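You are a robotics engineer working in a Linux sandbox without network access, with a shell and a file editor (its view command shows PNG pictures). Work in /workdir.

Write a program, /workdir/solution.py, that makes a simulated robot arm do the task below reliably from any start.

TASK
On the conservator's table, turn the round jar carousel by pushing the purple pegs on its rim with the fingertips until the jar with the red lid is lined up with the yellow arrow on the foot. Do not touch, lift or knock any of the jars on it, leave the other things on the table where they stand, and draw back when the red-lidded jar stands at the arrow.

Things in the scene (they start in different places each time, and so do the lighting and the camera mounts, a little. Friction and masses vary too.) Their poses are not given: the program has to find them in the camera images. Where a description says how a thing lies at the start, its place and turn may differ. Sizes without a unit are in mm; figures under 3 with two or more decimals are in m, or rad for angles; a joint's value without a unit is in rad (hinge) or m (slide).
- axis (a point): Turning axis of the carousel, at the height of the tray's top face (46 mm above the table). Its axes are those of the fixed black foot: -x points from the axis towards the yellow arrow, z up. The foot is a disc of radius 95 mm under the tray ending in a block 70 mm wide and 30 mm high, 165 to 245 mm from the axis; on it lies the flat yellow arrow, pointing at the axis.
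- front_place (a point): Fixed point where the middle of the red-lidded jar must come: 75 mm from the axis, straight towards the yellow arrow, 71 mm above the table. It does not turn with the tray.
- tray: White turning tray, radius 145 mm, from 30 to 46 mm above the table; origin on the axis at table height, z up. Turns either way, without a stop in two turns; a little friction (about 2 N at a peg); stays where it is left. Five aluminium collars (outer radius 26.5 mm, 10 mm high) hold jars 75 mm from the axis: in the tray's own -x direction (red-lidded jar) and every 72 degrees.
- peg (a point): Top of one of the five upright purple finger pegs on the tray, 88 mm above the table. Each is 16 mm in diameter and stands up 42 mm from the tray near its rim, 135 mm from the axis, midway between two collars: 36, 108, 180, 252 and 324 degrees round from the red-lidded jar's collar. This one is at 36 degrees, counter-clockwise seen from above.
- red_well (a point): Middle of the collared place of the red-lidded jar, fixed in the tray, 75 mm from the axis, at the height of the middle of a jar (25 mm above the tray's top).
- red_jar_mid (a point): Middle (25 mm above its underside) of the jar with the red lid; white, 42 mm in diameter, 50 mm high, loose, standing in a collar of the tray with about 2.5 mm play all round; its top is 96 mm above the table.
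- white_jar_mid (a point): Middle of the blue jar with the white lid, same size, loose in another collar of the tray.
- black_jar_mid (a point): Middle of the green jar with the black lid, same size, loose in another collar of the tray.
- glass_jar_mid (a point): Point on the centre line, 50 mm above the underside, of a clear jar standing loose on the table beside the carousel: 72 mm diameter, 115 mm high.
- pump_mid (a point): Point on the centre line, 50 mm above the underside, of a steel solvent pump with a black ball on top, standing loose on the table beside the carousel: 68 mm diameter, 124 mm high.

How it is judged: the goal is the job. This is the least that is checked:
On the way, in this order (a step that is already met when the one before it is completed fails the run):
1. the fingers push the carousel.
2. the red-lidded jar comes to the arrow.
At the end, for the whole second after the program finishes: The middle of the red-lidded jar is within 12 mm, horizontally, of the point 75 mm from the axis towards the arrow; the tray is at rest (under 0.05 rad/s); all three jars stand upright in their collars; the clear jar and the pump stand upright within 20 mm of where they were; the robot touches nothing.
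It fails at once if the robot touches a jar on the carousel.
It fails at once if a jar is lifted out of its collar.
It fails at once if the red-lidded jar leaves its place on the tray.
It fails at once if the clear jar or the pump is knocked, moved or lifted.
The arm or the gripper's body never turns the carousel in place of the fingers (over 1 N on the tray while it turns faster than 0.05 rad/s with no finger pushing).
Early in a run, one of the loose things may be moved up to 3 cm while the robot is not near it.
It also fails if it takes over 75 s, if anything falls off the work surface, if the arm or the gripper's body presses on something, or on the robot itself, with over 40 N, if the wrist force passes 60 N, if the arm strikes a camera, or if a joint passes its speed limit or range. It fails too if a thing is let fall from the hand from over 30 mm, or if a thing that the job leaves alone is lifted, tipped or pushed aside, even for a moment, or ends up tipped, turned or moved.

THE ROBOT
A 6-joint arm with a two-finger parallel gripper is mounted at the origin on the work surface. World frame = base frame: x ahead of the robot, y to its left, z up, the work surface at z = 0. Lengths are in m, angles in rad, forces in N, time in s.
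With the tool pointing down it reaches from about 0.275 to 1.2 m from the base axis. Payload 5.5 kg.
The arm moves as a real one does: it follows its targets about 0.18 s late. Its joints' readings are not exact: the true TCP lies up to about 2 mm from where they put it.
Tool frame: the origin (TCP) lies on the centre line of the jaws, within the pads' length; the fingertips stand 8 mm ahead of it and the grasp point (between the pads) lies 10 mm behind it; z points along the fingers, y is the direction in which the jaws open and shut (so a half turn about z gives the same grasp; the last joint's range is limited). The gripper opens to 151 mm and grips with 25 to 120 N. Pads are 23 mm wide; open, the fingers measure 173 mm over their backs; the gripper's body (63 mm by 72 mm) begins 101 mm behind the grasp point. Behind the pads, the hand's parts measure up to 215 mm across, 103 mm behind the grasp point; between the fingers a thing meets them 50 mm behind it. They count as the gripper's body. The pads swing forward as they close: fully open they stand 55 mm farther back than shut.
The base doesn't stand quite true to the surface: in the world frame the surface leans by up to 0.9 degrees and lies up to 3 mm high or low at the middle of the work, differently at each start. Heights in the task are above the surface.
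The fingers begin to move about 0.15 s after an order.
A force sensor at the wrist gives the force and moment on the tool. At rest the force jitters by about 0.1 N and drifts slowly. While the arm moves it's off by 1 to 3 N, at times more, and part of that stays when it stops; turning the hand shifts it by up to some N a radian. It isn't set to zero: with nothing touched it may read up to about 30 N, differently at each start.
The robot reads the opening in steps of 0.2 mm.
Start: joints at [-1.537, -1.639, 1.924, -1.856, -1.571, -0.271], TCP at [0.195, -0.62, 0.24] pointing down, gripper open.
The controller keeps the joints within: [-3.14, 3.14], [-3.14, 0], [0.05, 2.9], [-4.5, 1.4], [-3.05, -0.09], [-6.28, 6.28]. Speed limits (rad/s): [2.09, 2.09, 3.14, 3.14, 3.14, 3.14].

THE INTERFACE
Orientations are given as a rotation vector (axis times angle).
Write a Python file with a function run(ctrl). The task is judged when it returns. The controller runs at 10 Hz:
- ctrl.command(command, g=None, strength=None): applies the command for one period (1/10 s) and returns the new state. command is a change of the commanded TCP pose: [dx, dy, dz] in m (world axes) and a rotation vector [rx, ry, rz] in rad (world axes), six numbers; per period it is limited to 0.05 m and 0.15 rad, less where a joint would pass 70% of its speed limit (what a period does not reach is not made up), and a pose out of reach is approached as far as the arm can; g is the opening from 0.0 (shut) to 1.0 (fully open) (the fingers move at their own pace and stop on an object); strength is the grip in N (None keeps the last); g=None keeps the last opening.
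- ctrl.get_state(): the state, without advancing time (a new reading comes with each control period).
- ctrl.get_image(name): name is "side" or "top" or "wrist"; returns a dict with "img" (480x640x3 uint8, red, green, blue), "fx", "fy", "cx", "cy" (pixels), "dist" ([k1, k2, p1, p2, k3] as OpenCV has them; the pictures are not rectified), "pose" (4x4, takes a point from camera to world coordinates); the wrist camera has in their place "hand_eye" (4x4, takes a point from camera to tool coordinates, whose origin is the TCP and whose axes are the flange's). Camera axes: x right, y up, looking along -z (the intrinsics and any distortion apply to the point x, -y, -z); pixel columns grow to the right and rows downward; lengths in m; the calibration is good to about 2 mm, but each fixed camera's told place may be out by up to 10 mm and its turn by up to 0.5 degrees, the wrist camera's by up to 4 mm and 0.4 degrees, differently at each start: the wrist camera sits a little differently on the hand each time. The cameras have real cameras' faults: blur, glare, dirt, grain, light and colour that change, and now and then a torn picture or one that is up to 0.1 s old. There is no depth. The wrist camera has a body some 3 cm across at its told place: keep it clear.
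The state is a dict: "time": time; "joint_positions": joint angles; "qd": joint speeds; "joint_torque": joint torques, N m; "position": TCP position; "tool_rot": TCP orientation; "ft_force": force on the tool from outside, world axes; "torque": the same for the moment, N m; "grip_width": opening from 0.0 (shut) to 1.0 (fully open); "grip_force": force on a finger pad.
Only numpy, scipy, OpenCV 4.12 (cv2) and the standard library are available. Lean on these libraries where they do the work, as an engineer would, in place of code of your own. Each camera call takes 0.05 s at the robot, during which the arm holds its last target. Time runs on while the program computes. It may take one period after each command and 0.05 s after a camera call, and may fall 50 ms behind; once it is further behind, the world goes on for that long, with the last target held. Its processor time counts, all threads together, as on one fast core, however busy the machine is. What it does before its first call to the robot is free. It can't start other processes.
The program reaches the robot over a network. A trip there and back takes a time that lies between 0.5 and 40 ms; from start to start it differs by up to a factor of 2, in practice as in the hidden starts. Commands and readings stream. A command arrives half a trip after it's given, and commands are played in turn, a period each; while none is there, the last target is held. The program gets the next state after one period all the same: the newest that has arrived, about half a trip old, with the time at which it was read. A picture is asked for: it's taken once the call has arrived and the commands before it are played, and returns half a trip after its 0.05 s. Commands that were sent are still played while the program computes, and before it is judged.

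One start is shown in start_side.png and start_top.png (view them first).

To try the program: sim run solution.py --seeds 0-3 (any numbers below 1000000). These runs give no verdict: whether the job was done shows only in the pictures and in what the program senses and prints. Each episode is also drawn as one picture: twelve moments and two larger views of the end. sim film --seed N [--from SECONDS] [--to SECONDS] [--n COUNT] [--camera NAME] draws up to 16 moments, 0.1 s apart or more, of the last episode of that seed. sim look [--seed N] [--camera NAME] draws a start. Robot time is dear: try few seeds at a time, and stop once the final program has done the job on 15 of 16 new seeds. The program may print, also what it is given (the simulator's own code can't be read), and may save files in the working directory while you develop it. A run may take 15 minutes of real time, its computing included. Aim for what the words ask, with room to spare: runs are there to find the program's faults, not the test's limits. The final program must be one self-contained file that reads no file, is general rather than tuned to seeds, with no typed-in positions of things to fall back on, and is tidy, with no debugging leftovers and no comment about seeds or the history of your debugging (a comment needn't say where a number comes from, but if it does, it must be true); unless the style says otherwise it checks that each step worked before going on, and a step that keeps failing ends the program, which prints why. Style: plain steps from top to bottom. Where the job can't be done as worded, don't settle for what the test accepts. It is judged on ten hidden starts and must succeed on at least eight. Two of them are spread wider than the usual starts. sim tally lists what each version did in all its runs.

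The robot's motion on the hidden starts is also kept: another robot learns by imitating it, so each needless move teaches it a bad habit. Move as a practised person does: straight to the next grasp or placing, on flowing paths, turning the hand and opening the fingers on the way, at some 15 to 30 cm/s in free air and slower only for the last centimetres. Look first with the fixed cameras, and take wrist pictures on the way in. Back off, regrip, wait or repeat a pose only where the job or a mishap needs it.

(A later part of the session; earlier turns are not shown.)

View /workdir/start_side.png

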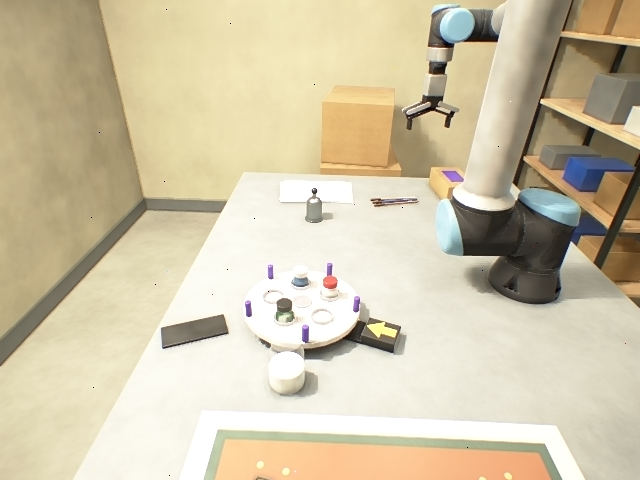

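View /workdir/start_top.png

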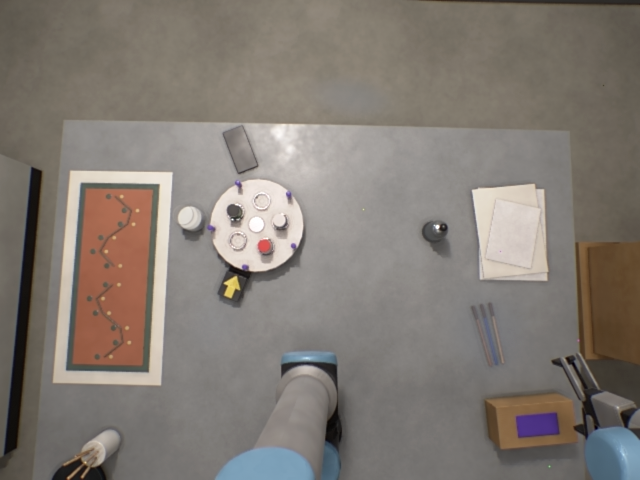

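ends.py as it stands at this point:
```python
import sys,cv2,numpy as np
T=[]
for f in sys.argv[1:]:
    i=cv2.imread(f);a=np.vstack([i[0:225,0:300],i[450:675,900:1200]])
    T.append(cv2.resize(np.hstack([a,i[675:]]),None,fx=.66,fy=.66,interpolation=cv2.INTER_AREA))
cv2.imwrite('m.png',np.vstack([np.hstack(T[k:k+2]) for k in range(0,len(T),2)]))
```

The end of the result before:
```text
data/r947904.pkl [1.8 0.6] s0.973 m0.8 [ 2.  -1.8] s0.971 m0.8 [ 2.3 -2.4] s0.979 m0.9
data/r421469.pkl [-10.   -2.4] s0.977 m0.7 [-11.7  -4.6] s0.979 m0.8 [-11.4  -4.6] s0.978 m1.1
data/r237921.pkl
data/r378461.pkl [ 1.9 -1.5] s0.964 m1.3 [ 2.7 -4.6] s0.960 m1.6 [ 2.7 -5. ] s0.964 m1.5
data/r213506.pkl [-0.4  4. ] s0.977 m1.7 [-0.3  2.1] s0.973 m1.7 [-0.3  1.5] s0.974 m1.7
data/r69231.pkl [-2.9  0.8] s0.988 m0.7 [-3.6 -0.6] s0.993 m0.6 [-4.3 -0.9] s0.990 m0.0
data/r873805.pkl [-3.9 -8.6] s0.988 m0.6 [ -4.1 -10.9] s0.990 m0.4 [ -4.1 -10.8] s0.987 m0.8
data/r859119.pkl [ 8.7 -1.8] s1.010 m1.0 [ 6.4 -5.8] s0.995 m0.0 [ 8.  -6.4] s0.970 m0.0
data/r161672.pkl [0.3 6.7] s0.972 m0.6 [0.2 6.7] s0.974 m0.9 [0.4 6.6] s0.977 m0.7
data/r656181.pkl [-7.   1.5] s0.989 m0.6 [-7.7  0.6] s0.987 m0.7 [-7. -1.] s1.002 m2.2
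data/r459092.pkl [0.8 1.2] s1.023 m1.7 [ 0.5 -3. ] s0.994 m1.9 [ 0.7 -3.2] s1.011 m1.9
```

```bash
cd /workdir; sed -i "s/^cv2.imwrite/if len(T)%2:T.append(T[0]*0)\ncv2.imwrite/" ends.py; sim run solution.py --seeds 2000-2007 | tee o1.txt; python3 ends.py $(grep -o '/workdir/pics/.*png' o1.txt)
```

View /workdir/m.png

```text
seed 2000: ran (10.9 s)
  peaks (forces smoothed over 0.04 s; joint_speed as a share of its limit): {'wrist_N': 3.73, 'joint_speed': 0.44}
  printed:
    Done: the red-lidded jar is 1.3 degrees from the arrow.
seed 2001: ran (10.68 s)
  peaks (forces smoothed over 0.04 s; joint_speed as a share of its limit): {'wrist_N': 3.36, 'joint_speed': 0.41}
  printed:
    Done: the red-lidded jar is 0.1 degrees from the arrow.
seed 2002: ran (10.23 s)
  peaks (forces smoothed over 0.04 s; joint_speed as a share of its limit): {'wrist_N': 3.5, 'joint_speed': 0.43}
  printed:
    Done: the red-lidded jar is 0.6 degrees from the arrow.
seed 2003: ran (10.02 s)
  peaks (forces smoothed over 0.04 s; joint_speed as a share of its limit): {'wrist_N': 3.52, 'joint_speed': 0.46}
  printed:
    Done: the red-lidded jar is 0.9 degrees from the arrow.
seed 2004: ran (11.65 s)
  peaks (forces smoothed over 0.04 s; joint_speed as a share of its limit): {'wrist_N': 3.82, 'joint_speed': 0.46}
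  printed:
    Done: the red-lidded jar is 1.1 degrees from the arrow.
seed 2005: ran (11.37 s)
  peaks (forces smoothed over 0.04 s; joint_speed as a share of its limit): {'wrist_N': 3.72, 'joint_speed': 0.4}
  printed:
    Done: the red-lidded jar is 0.1 degrees from the arrow.
seed 2006: ran (11.16 s)
  peaks (forces smoothed over 0.04 s; joint_speed as a share of its limit): {'wrist_N': 3.94, 'joint_speed': 0.44}
  printed:
    Done: the red-lidded jar is 2.3 degrees from the arrow.
seed 2007: ran (9.62 s)
  peaks (forces smoothed over 0.04 s; joint_speed as a share of its limit): {'wrist_N': 3.32, 'joint_speed': 0.43}
  printed:
    Done: the red-lidded jar is 1.1 degrees from the arrow.
seed 2000 drawn, picture: /workdir/pics/film_29_2000.png
seed 2001 drawn, picture: /workdir/pics/film_29_2001.png
seed 2002 drawn, picture: /workdir/pics/film_29_2002.png
seed 2003 drawn, picture: /workdir/pics/film_29_2003.png
seed 2004 drawn, picture: /workdir/pics/film_29_2004.png
seed 2005 drawn, picture: /workdir/pics/film_29_2005.png
seed 2006 drawn, picture: /workdir/pics/film_29_2006.png
seed 2007 drawn, picture: /workdir/pics/film_29_2007.png
8 run
```

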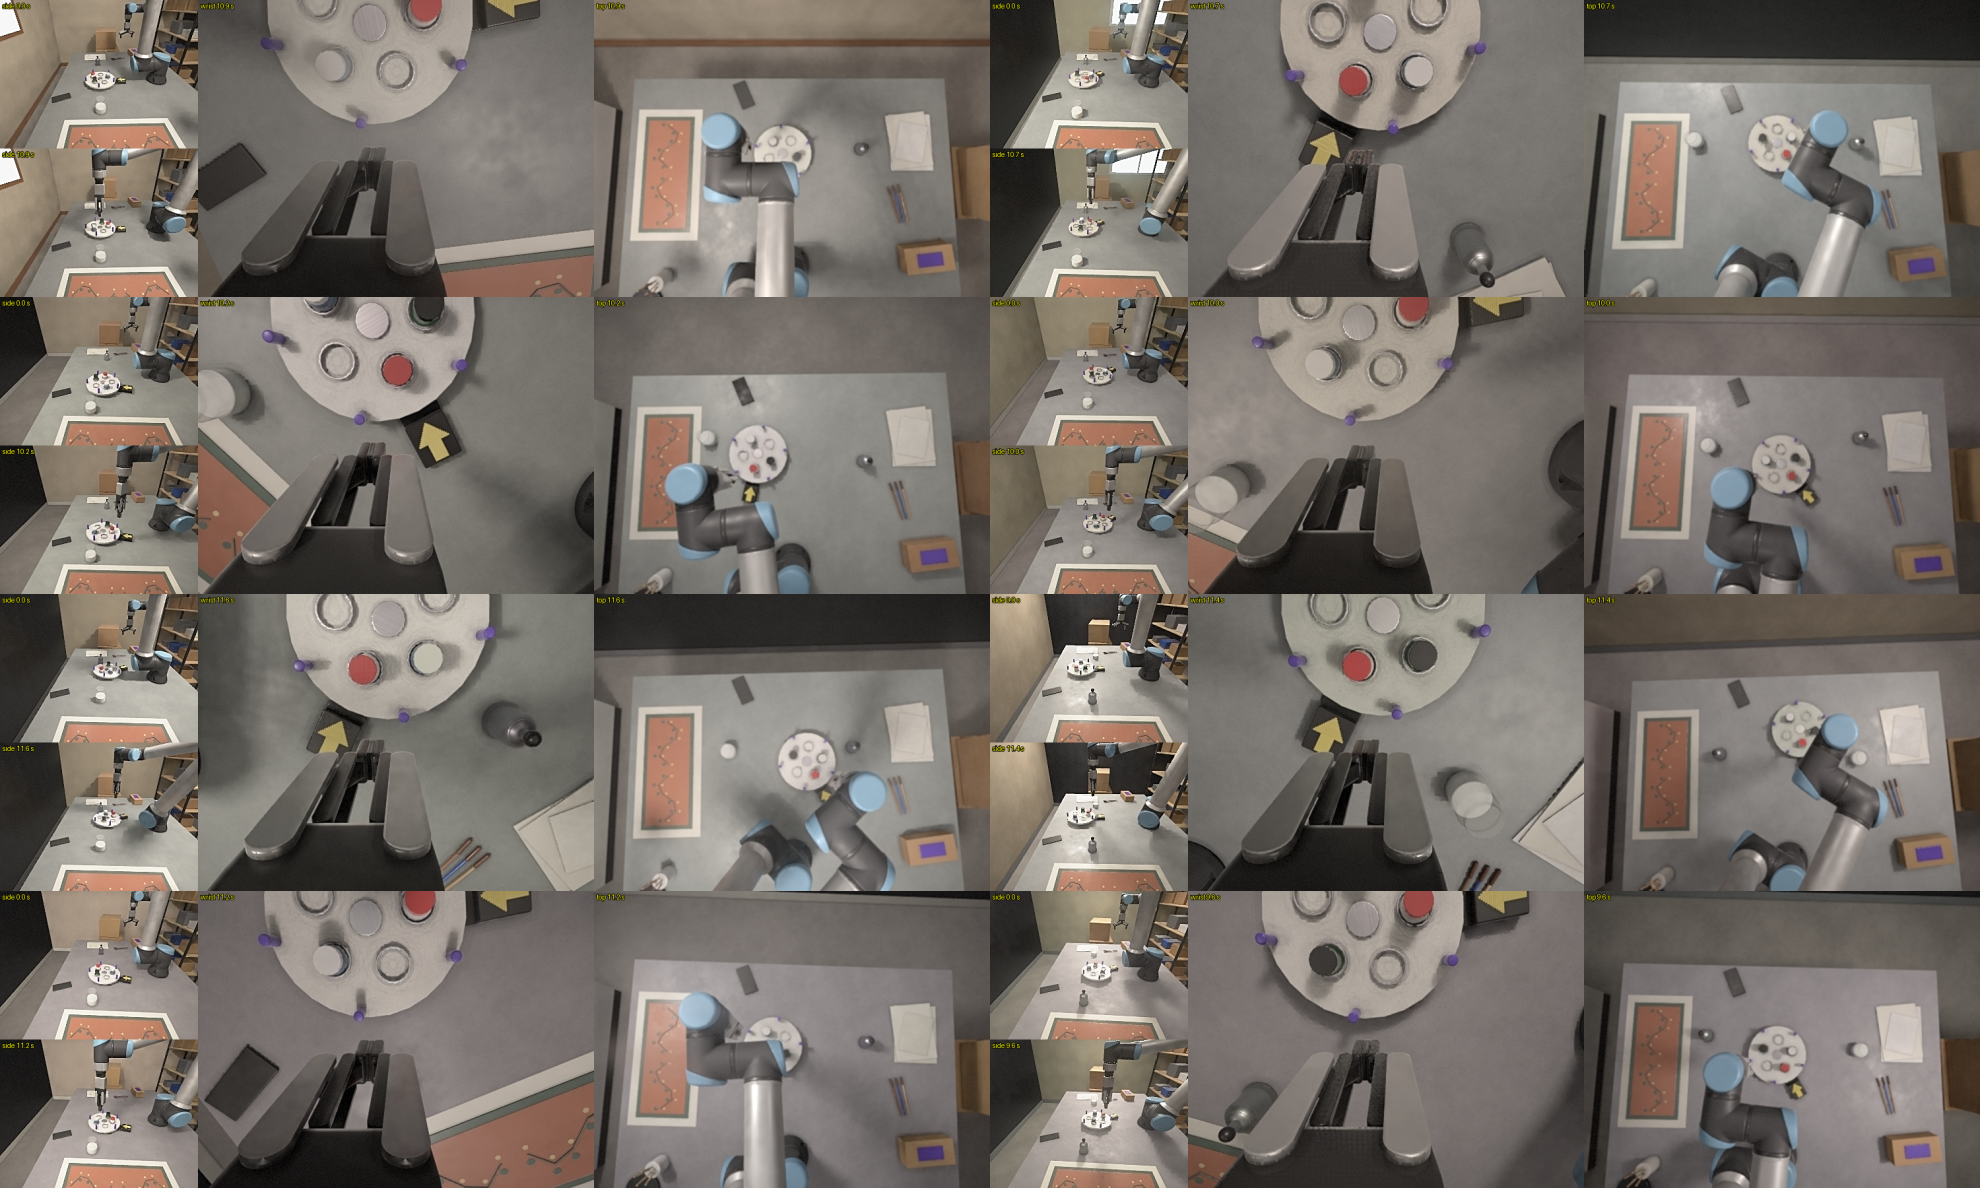

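```bash
cd /workdir; sim run solution.py --seeds 2008-2015 | tee o2.txt; python3 ends.py $(grep -o '/workdir/pics/.*png' o2.txt); sim tally; cat solution.py
```

View /workdir/m.png

```text
seed 2008: ran (9.83 s)
  peaks (forces smoothed over 0.04 s; joint_speed as a share of its limit): {'wrist_N': 3.52, 'joint_speed': 0.38}
  printed:
    Done: the red-lidded jar is 2.6 degrees from the arrow.
seed 2009: ran (10.62 s)
  peaks (forces smoothed over 0.04 s; joint_speed as a share of its limit): {'wrist_N': 3.37, 'joint_speed': 0.43}
  printed:
    Done: the red-lidded jar is 0.6 degrees from the arrow.
seed 2010: ran (10.72 s)
  peaks (forces smoothed over 0.04 s; joint_speed as a share of its limit): {'wrist_N': 3.33, 'joint_speed': 0.41}
  printed:
    Done: the red-lidded jar is 0.8 degrees from the arrow.
seed 2011: ran (9.96 s)
  peaks (forces smoothed over 0.04 s; joint_speed as a share of its limit): {'wrist_N': 3.61, 'joint_speed': 0.42}
  printed:
    Done: the red-lidded jar is 0.9 degrees from the arrow.
seed 2012: ran (11.15 s)
  peaks (forces smoothed over 0.04 s; joint_speed as a share of its limit): {'wrist_N': 3.5, 'joint_speed': 0.43}
  printed:
    Done: the red-lidded jar is 0.1 degrees from the arrow.
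seed 2013: ran (9.71 s)
  peaks (forces smoothed over 0.04 s; joint_speed as a share of its limit): {'wrist_N': 3.58, 'joint_speed': 0.4}
  printed:
    Done: the red-lidded jar is 1.1 degrees from the arrow.
seed 2014: ran (11.2 s)
  peaks (forces smoothed over 0.04 s; joint_speed as a share of its limit): {'wrist_N': 3.43, 'joint_speed': 0.42}
  printed:
    Done: the red-lidded jar is 0.4 degrees from the arrow.
seed 2015: ran (10.14 s)
  peaks (forces smoothed over 0.04 s; joint_speed as a share of its limit): {'wrist_N': 3.56, 'joint_speed': 0.41}
  printed:
    Done: the red-lidded jar is 0.6 degrees from the arrow.
seed 2008 drawn, picture: /workdir/pics/film_37_2008.png
seed 2009 drawn, picture: /workdir/pics/film_37_2009.png
seed 2010 drawn, picture: /workdir/pics/film_37_2010.png
seed 2011 drawn, picture: /workdir/pics/film_37_2011.png
seed 2012 drawn, picture: /workdir/pics/film_37_2012.png
seed 2013 drawn, picture: /workdir/pics/film_37_2013.png
seed 2014 drawn, picture: /workdir/pics/film_37_2014.png
seed 2015 drawn, picture: /workdir/pics/film_37_2015.png
8 run
version 1, probe.py: 1 runs, on seeds 1; peak wrist force 0 N, highest fall 0 mm, largest shift of a thing to be left alone 0 mm
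version 2, dev.py: 2 runs, on seeds 1-2; peak wrist force 3 N, highest fall 0 mm, largest shift of a thing to be left alone 0 mm
version 3, dev.py: 4 runs, on seeds 4,11,37,78; peak wrist force 4 N, highest fall 0 mm, largest shift of a thing to be left alone 0 mm
version 4, dev.py: 3 runs, on seeds 48,51,76; peak wrist force 4 N, highest fall 0 mm, largest shift of a thing to be left alone 0 mm
version 5, dev.py: 1 runs, on seeds 44; peak wrist force 4 N, highest fall 0 mm, largest shift of a thing to be left alone 0 mm
version 6, solution.py: 8 runs, on seeds 1000-1007; peak wrist force 4 N, highest fall 0 mm, largest shift of a thing to be left alone 0 mm
version 7, dev.py: 1 runs, on seeds 1001; peak wrist force 0 N, highest fall 0 mm, largest shift of a thing to be left alone 0 mm
version 8, solution.py: 1 runs, on seeds 1001; peak wrist force 4 N, highest fall 0 mm, largest shift of a thing to be left alone 0 mm
version 9, solution.py as it stands: 16 runs, on seeds 2000-2015; peak wrist force 4 N, highest fall 0 mm, largest shift of a thing to be left alone 0 mm
"""Turn the jar carousel by one of its pegs until the red-lidded jar stands at the arrow.

The shut fingers come down behind a peg and sweep it round in one stroke. The hand turns with
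the tray, narrow side towards the jars, so below the top of the things on the table it keeps
over the tray's rim: clear of the jars inside and of whatever stands outside.

A hand pose is [x, y, z, yaw], tool pointing down. Angles are bearings in the world's x-y plane.
"""
from collections import namedtuple
from itertools import permutations

import cv2
import numpy as np
from scipy.interpolate import BSpline, interp1d
from scipy.optimize import least_squares
from scipy.spatial.distance import pdist
from scipy.spatial.transform import Rotation

cv2.setNumThreads(1)

# The carousel
PITCH = 2 * np.pi / 5              # from one peg to the next
SPOKES = PITCH * np.arange(5)
PEG_CIRCLE, PEG_RADIUS, PEG_MID_Z = 0.135, 0.008, 0.069
JAR_CIRCLE, LID_Z = 0.075, 0.093
ARROW_CIRCLE, ARROW_Z = 0.205, 0.030

# The stroke
FINGER_THICKNESS = 0.010
CONTACT = np.arcsin((FINGER_THICKNESS + PEG_RADIUS) / PEG_CIRCLE)  # TCP trails the peg by this
LANDING_GAP = 0.024 / PEG_CIRCLE   # the fingers come down this far short of contact
RUN_IN = 0.008 / PEG_CIRCLE        # and are level from this far short of it
PUSH_Z, CLEAR_Z, TRAVEL_Z = 0.074, 0.160, 0.240
TOLERANCE = np.radians(4.5)        # 6 mm at the jar
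ATTEMPTS = 3

# The arm
PERIOD = 0.1
AIR_SPEED, PUSH_SPEED, TOUCH_SPEED = 0.28, 0.14, 0.045
ACCELERATION, YAW_SPEED = 0.5, 1.3
MIN_REACH, BASE_BERTH, WRIST_RANGE = 0.31, 0.45, 5.9
FORCE_LIMIT, PAD_TOUCH = 20.0, 0.1

Ring = namedtuple("Ring", "axis phase pegs_seen misfit")  # phase: bearing of any one peg
Carousel = namedtuple("Carousel", "axis red arrow")       # red, arrow: bearings from the axis


class Failure(Exception):
    """A step did not work and the job cannot go on."""


# ---------------------------------------------------------------- geometry

def wrap(angle, period=2 * np.pi):
    return (angle + period / 2) % period - period / 2


def heading(angle):
    return np.stack([np.cos(angle), np.sin(angle)], axis=-1)


def bearing(vector):
    return np.arctan2(vector[..., 1], vector[..., 0])


def median_angle(angles, period=2 * np.pi):
    angles = np.asarray(angles)
    central = angles[np.abs(wrap(angles[:, None] - angles, period)).sum(axis=1).argmin()]
    return central + np.median(wrap(angles - central, period))


# ---------------------------------------------------------------- seeing

def patches(colour, faintest):
    """(peak, area, column, row) of each patch wholly in view, cut at about half its own peak."""
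    found, level, floor, top = [], faintest, faintest, colour.max()
    while floor < top:
        mask = (colour > level).astype(np.uint8)
        _, labels, boxes, middles = cv2.connectedComponentsWithStats(mask)
        for label in np.flatnonzero(boxes[1:, cv2.CC_STAT_AREA] >= 6) + 1:
            x, y, w, h, area = boxes[label]
            box = np.s_[y:y + h, x:x + w]
            peak = colour[box][labels[box] == label].max()
            margin = min(x, y, colour.shape[1] - x - w, colour.shape[0] - y - h)
            if floor < peak <= 2.3 * level and margin > 0:
                found.append((peak, area, *middles[label]))
        level, floor = 1.4 * level, 2.3 * level
    return found


class View:
    """One picture, with each pixel's colour taken relative to its surroundings."""

    def __init__(self, shot, pose, surround=41):
        self.pose, self.dist = np.asarray(pose), np.asarray(shot["dist"], float)
        self.matrix = np.array([[shot["fx"], 0, shot["cx"]], [0, shot["fy"], shot["cy"]], [0, 0, 1]])
        image = shot["img"]
        small = cv2.resize(image, None, fx=0.25, fy=0.25, interpolation=cv2.INTER_AREA).astype(int)
        tint = np.clip(small - small[..., 1:2] + 128, 0, 255).astype(np.uint8)
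        tint = cv2.resize(cv2.medianBlur(tint, surround // 4 | 1), image.shape[1::-1])
        relative = image.astype(np.float32) - tint
        relative[cv2.inRange(image, (240, 240, 240), (255, 255, 255)) > 0] = 0   # burnt out
        r, g, b = cv2.split(cv2.GaussianBlur(relative, (0, 0), 1.0))
        reddish, bluish = r - g, b - g
        self.purple = np.minimum(bluish, np.minimum(bluish + reddish, 2 * bluish - reddish))
        self.red = reddish - np.abs(bluish)
        self.yellow = -bluish - np.abs(reddish)

    def spots(self, colour, z, level, min_size, max_size):
        """Places at height z and strengths of the patches of a colour, strongest first."""
        found = patches(colour, level)
        if not found:
            return np.empty((0, 2)), np.empty(0)
        found = np.array(sorted(found, reverse=True))
        flat = cv2.undistortPoints(found[:, None, 2:].copy(), self.matrix, self.dist)[:, 0]
        rays = np.column_stack([flat[:, 0], -flat[:, 1], -np.ones(len(flat))]) @ self.pose[:3, :3].T
        depth = (z - self.pose[2, 3]) / np.minimum(rays[:, 2], -1e-6)
        size = np.sqrt(found[:, 1]) * depth / self.matrix[0, 0]
        keep = (size > min_size) & (size < max_size)
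        return (self.pose[:2, 3] + rays[:, :2] * depth[:, None])[keep], found[keep, 0]

    def find_ring(self):
        """The ring of pegs that best explains three or more purple patches, or None."""
        places, strength = self.spots(self.purple, PEG_MID_Z, 12, 0.007, 0.040)
        places, best_score, best = places[:14], 0, None
        for a, b in permutations(places, 2):
            if abs(np.linalg.norm(b - a) - 2 * PEG_CIRCLE * np.sin(PITCH / 2)) > 0.015:
                continue
            outward = bearing(b - a) - np.pi / 2
            axis = (a + b) / 2 - PEG_CIRCLE * np.cos(PITCH / 2) * heading(outward)
            phase = outward - PITCH / 2
            spokes, match, miss = match_pegs(places, axis, phase, 0.018)
            score = np.sum(np.sqrt(strength[match]) * (1 - miss / 0.036))
            if len(spokes) >= 3 and score > best_score:
                best_score, best = score, (places[match], spokes, axis, phase)
        return fit_ring(*best) if best else None


def match_pegs(places, axis, phase, within):
    """The expected pegs that have a patch near: spoke angles, strongest patches, distances."""
    pegs = axis + PEG_CIRCLE * heading(phase + SPOKES)
    miss = np.linalg.norm(pegs[:, None] - places, axis=2)
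    peg, patch = np.nonzero(miss < within)
    peg, first = np.unique(peg, return_index=True)
    return SPOKES[peg], patch[first], miss[peg, patch[first]]


def fit_ring(places, spokes, axis, phase):
    """Fit the ring to the places of the pegs on the given spokes, from a first guess."""
    def gaps(p):
        return (places - p[:2] - PEG_CIRCLE * heading(p[2] + spokes)).ravel()

    fit = least_squares(gaps, [*axis, phase], loss="soft_l1", f_scale=0.002, max_nfev=20)
    return Ring(fit.x[:2], fit.x[2], len(spokes), np.abs(fit.fun).max())


def survey(ctrl, arrow=None):
    """Find the carousel with the fixed cameras; the arrow too, unless its bearing is given.

    Bearings are taken from the axis as the same picture shows it, which cancels the error in
    that camera's place.
    """
    views, rings = [], {}
    for _ in range(ATTEMPTS):
        for name in ("top", "side", "top"):
            shot = ctrl.get_image(name)
            views.append(View(shot, shot["pose"]))
            ring = views[-1].find_ring()
            if ring:
                rings[views[-1]] = ring

        # The pegs: the group of agreeing pictures that saw most of them.
        groups = [{view: ring for view, ring in rings.items()
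                   if np.linalg.norm(ring.axis - other.axis) < 0.08
                   and abs(wrap(ring.phase - other.phase, PITCH)) < 0.08}
                  for other in rings.values()]
        agreed = max(groups, key=lambda g: sum((r.pegs_seen - 2) ** 2 for r in g.values()),
                     default={})
        if len(agreed) < 2:
            missing = "the ring of purple pegs"
            continue
        axis = np.mean([ring.axis for ring in agreed.values()], axis=0)
        collars = median_angle([ring.phase for ring in agreed.values()], PITCH) + PITCH / 2 + SPOKES

        # The red lid over one of the collars, and the arrow on its block, in any picture.
        redness, arrows, rough_arrows = np.zeros(5), [], []
        for view in views:
            middle, slack = (agreed[view].axis, 0.025) if view in agreed else (axis, 0.04)
            places, strength = view.spots(view.red, LID_Z, 20, 0.018, 0.060)
            wells = middle + JAR_CIRCLE * heading(collars)
            over_well = np.linalg.norm(wells[:, None] - places, axis=2) < slack
            redness = np.maximum(redness, (over_well * strength).max(axis=1, initial=0))
            offsets = view.spots(view.yellow, ARROW_Z, 18, 0.018, 0.070)[0] - middle
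            on_block = np.abs(np.linalg.norm(offsets, axis=1) - ARROW_CIRCLE) < slack
            (arrows if view in agreed else rough_arrows).extend(bearing(offsets[on_block][:1]))
        if len(arrows) < 2:
            arrows += rough_arrows
        if redness.max() <= max(30, 1.4 * np.sort(redness)[-2]):
            missing = "the red lid"
        elif arrow is None and len(arrows) < 2:
            missing = "the yellow arrow"
        else:
            return Carousel(axis, collars[redness.argmax()],
                            median_angle(arrows) if arrow is None else arrow)
    raise Failure(f"the fixed cameras cannot make out {missing}")


def wrist_sighting(ctrl, axis, peg):
    """[axis x, axis y, peg bearing] from a wrist picture; None unless near the expected ones."""
    shot = ctrl.get_image("wrist")
    state = ctrl.get_state()
    tool = np.eye(4)
    tool[:3, :3] = Rotation.from_rotvec(state["tool_rot"]).as_matrix()
    tool[:3, 3] = state["position"]
    view = View(shot, tool @ shot["hand_eye"], surround=121)
    places, _ = view.spots(view.purple, PEG_MID_Z, 12, 0.011, 0.035)
    spokes, match, _ = match_pegs(places, axis, peg, 0.035)
    if len(spokes) < 2:
        return None
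    # An error in height scales the scene about the point below the camera; peg spacing shows it.
    scale = pdist(PEG_CIRCLE * heading(spokes)).sum() / pdist(places[match]).sum()
    nadir = view.pose[:2, 3]
    ring = fit_ring(nadir + scale * (places[match] - nadir), spokes, axis, peg)
    if abs(scale - 1) > 0.12 or ring.misfit > 0.007 or abs(ring.phase - peg) > 0.07:
        return None
    return np.append(ring.axis, ring.phase)


# ---------------------------------------------------------------- moving

class Hand:
    """Streams poses to the controller and watches the wrist force."""

    def __init__(self, ctrl):
        self.ctrl, self.state = ctrl, ctrl.get_state()
        tool_x = Rotation.from_rotvec(self.state["tool_rot"]).apply([1, 0, 0])
        self.target = np.append(self.state["position"], bearing(tool_x))
        self.free_force = np.array(self.state["ft_force"])

    def step(self, pose):
        """Command one period, fingers shut. False if the hand is pressing on something."""
        change = pose - self.target
        self.state = self.ctrl.command([*change[:3], 0.0, 0.0, change[3]], g=0.0)
        self.target = np.array(pose)
        load = self.state["ft_force"] - self.free_force
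        self.free_force += 0.05 * load      # the sensor's zero drifts as the hand turns
        return np.linalg.norm(load) < FORCE_LIMIT

    def arrive(self, within):
        """Let the arm catch up with its target. False if it does not."""
        for _ in range(10):
            if np.linalg.norm(self.state["position"] - self.target[:3]) < within:
                return True
            if not self.step(self.target):
                break
        return False


def rim_pose(axis, angle, z):
    """Hand on the peg circle: jaws along the rim, wrist camera on the side of the axis."""
    return np.array([*(axis + PEG_CIRCLE * heading(angle)), z, angle + np.pi])


def rounded(corners):
    """Closely spaced poses along a polygon with its corners rounded off."""
    knots = np.r_[0, 0, np.linspace(0, 1, len(corners) - 1), 1, 1]
    return BSpline(knots, np.array(corners), 2)(np.linspace(0, 1, 400))


def timed(path, limit, first=0.0, last=0.0):
    """One pose a period along a path, given its speed limits and its first and last speeds."""
    steps = np.diff(path, axis=0)
    length = np.maximum(np.linalg.norm(steps[:, :3], axis=1), 1e-9)
    bend = np.linalg.norm(np.diff(steps[:, :3] / length[:, None], axis=0), axis=1) / length[1:]
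    speed = np.minimum.reduce([limit[1:-1], np.sqrt(ACCELERATION / (bend + 1e-9)),
                               YAW_SPEED * length[1:] / (np.abs(steps[1:, 3]) + 1e-12)])
    speed = np.r_[first, speed, last]
    along = np.r_[0, np.cumsum(length)]
    speed = np.sqrt(np.min(speed ** 2 + 2 * ACCELERATION * np.abs(along[:, None] - along), axis=1))
    times = np.r_[0, np.cumsum(2 * length / (speed[1:] + speed[:-1]))]
    ticks = np.linspace(0, times[-1], int(np.ceil(times[-1] / PERIOD)) + 1)
    return interp1d(times, path, axis=0)(ticks[1:])


def speed_by_height(path):
    return np.interp(path[:, 2], [PUSH_Z, CLEAR_Z, TRAVEL_Z - 0.02], [TOUCH_SPEED, 0.18, AIR_SPEED])


# ---------------------------------------------------------------- the steps

def choose_peg(hand, carousel, turn):
    """Bearing of the peg that is handiest to get to and can be followed through the whole turn."""
    behind = np.sign(turn) * (CONTACT + LANDING_GAP)
    options = []
    for spoke in carousel.red + PITCH / 2 + SPOKES:
        nearest = hand.target[3] - np.pi + wrap(spoke + np.pi - hand.target[3])
        for peg in nearest + 2 * np.pi * np.array([-1, 0, 1]):
            arc = np.array([rim_pose(carousel.axis, angle, PUSH_Z)
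                            for angle in np.linspace(peg - behind, peg + turn, 20)])
            twist = arc[:, 3] - hand.target[3]
            wrist = hand.state["joint_positions"][5] + bearing(arc) - bearing(hand.target) - twist
            wound = np.abs(wrist).max()
            if np.linalg.norm(arc[:, :2], axis=1).min() > MIN_REACH and wound < WRIST_RANGE:
                distance = np.linalg.norm(arc[0, :2] - hand.target[:2])
                options.append((distance + 0.1 * abs(twist[0]) + 0.2 * wound, peg))
    if not options:
        raise Failure("no peg can be followed through the turn within the arm's reach")
    return min(options)[1]


def approach(hand, axis, peg, way):
    """Come down behind the peg, correcting the aim by wrist pictures during the descent.

    Returns the corrected axis, and what went wrong, if anything.
    """
    def goal(axis, peg):
        return rim_pose(axis, peg - way * (CONTACT + RUN_IN), PUSH_Z)

    landing = peg - way * (CONTACT + LANDING_GAP)
    column = [rim_pose(axis, landing, z) for z in (TRAVEL_Z, CLEAR_Z, PUSH_Z + 0.03, PUSH_Z)]
    halfway = (hand.target + column[0]) / 2
    berth = min(BASE_BERTH, np.linalg.norm([hand.target[:2], column[0][:2]], axis=1).mean())
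    halfway[:2] *= max(1.0, berth / np.linalg.norm(halfway[:2]))
    path = rounded([hand.target, halfway, *column, goal(axis, peg)])

    sightings, correction = [], np.zeros(4)
    for pose in timed(path, speed_by_height(path), last=TOUCH_SPEED):
        wanted = goal(axis, peg) - path[-1] - correction
        correction += wanted * min(0.6, 0.006 / (np.linalg.norm(wanted[:2]) + 1e-9))
        if pose[2] < CLEAR_Z and hand.state["grip_width"] > 0.03:
            return axis, "the fingers did not shut"
        if not hand.step(pose + correction):
            return axis, "the hand met something on its way to the peg"
        aside = np.linalg.norm((hand.state["position"] - column[0][:3] - correction[:3])[:2])
        if aside < 0.008 and len(sightings) < 3 and pose[2] > PUSH_Z + 0.03:
            sighting = wrist_sighting(hand.ctrl, axis, peg)
            if sighting is not None:
                sightings.append(sighting)
                middle = np.median(sightings, axis=0)
                axis, peg = middle[:2], middle[2]
    if not sightings:
        print("The wrist camera did not find the pegs; aiming by the fixed cameras.")
    return axis, None


def push(hand, axis, end):
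    """Sweep the hand along the peg circle to a bearing. Returns what went wrong, if anything."""
    angles = np.linspace(hand.target[3] - np.pi, end, 300)
    from_ends = PEG_CIRCLE * np.minimum(np.abs(angles - angles[0]) - RUN_IN, np.abs(angles - end))
    limit = np.interp(from_ends, [0.005, 0.025], [TOUCH_SPEED, PUSH_SPEED])
    path = np.array([rim_pose(axis, angle, PUSH_Z) for angle in angles])
    last_felt = hand.state["position"]
    for pose in timed(path, limit, first=TOUCH_SPEED):
        if not hand.step(pose):
            return "the carousel jammed"
        if hand.state["grip_force"] > PAD_TOUCH:
            last_felt = hand.state["position"]
        if np.linalg.norm(hand.state["position"] - last_felt) > 0.06:
            return "the fingers lost the peg"
    return None if hand.arrive(0.002) else "the hand did not reach the end of its stroke"


def draw_back(hand, way):
    """Ease off the peg along the rim and rise well above everything on the table."""
    z, yaw = hand.target[2:]
    behind = hand.state["position"][:2] + 0.012 * heading(yaw + way * np.pi / 2)
    heights = z + np.array([0, 0.15, 1]) * (TRAVEL_Z - z)
    path = rounded([hand.target] + [[*behind, height, yaw] for height in heights])
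    for pose in timed(path, np.full(len(path), AIR_SPEED)):
        hand.step(pose)
    if not hand.arrive(0.010):
        raise Failure("the hand could not be drawn back")


def turn_carousel(ctrl):
    # Look with the fixed cameras.
    hand = Hand(ctrl)
    carousel = survey(ctrl)
    turn = wrap(carousel.arrow - carousel.red)

    for _ in range(ATTEMPTS):
        # Put the fingertips behind a peg, to turn the tray the shorter way round.
        way = np.sign(turn)
        peg = choose_peg(hand, carousel, turn)
        axis, trouble = approach(hand, carousel.axis, peg, way)

        # Push it round until the red-lidded jar is at the arrow, and draw back.
        if not trouble:
            trouble = push(hand, axis, peg + turn - way * CONTACT)
        draw_back(hand, way)

        # Check where the jar stands.
        carousel = survey(ctrl, carousel.arrow)
        turn = wrap(carousel.arrow - carousel.red)
        report = f"the red-lidded jar is {np.degrees(abs(turn)):.1f} degrees from the arrow"
        if abs(turn) < TOLERANCE:
            print(f"Done: {report}.")
            return
        print(f"Not there yet: {trouble or report}.")
    raise Failure(f"after {ATTEMPTS} attempts, {trouble or report}")


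def run(ctrl):
    try:
        turn_carousel(ctrl)
    except Failure as failure:
        print(f"Stopped: {failure}.")
```

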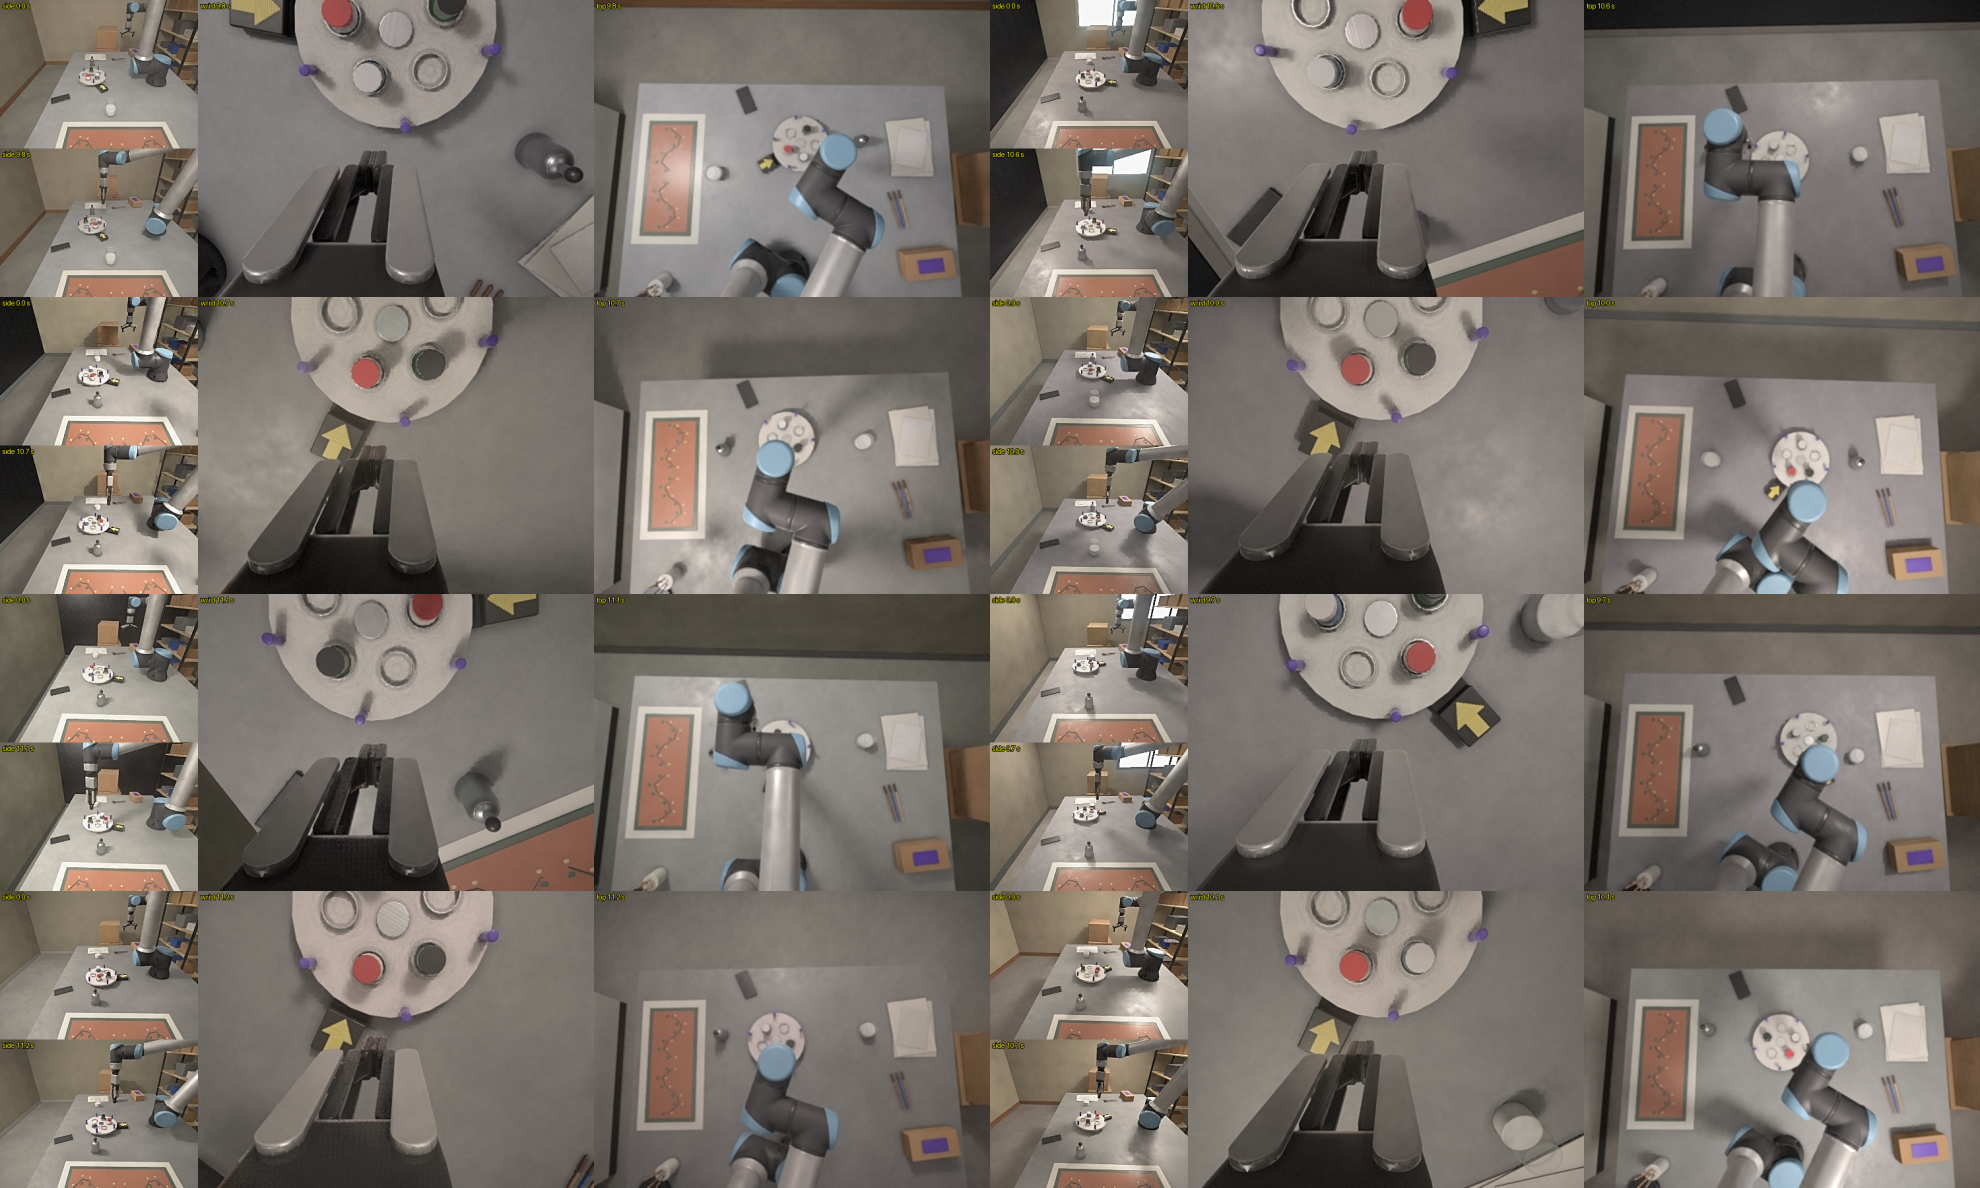

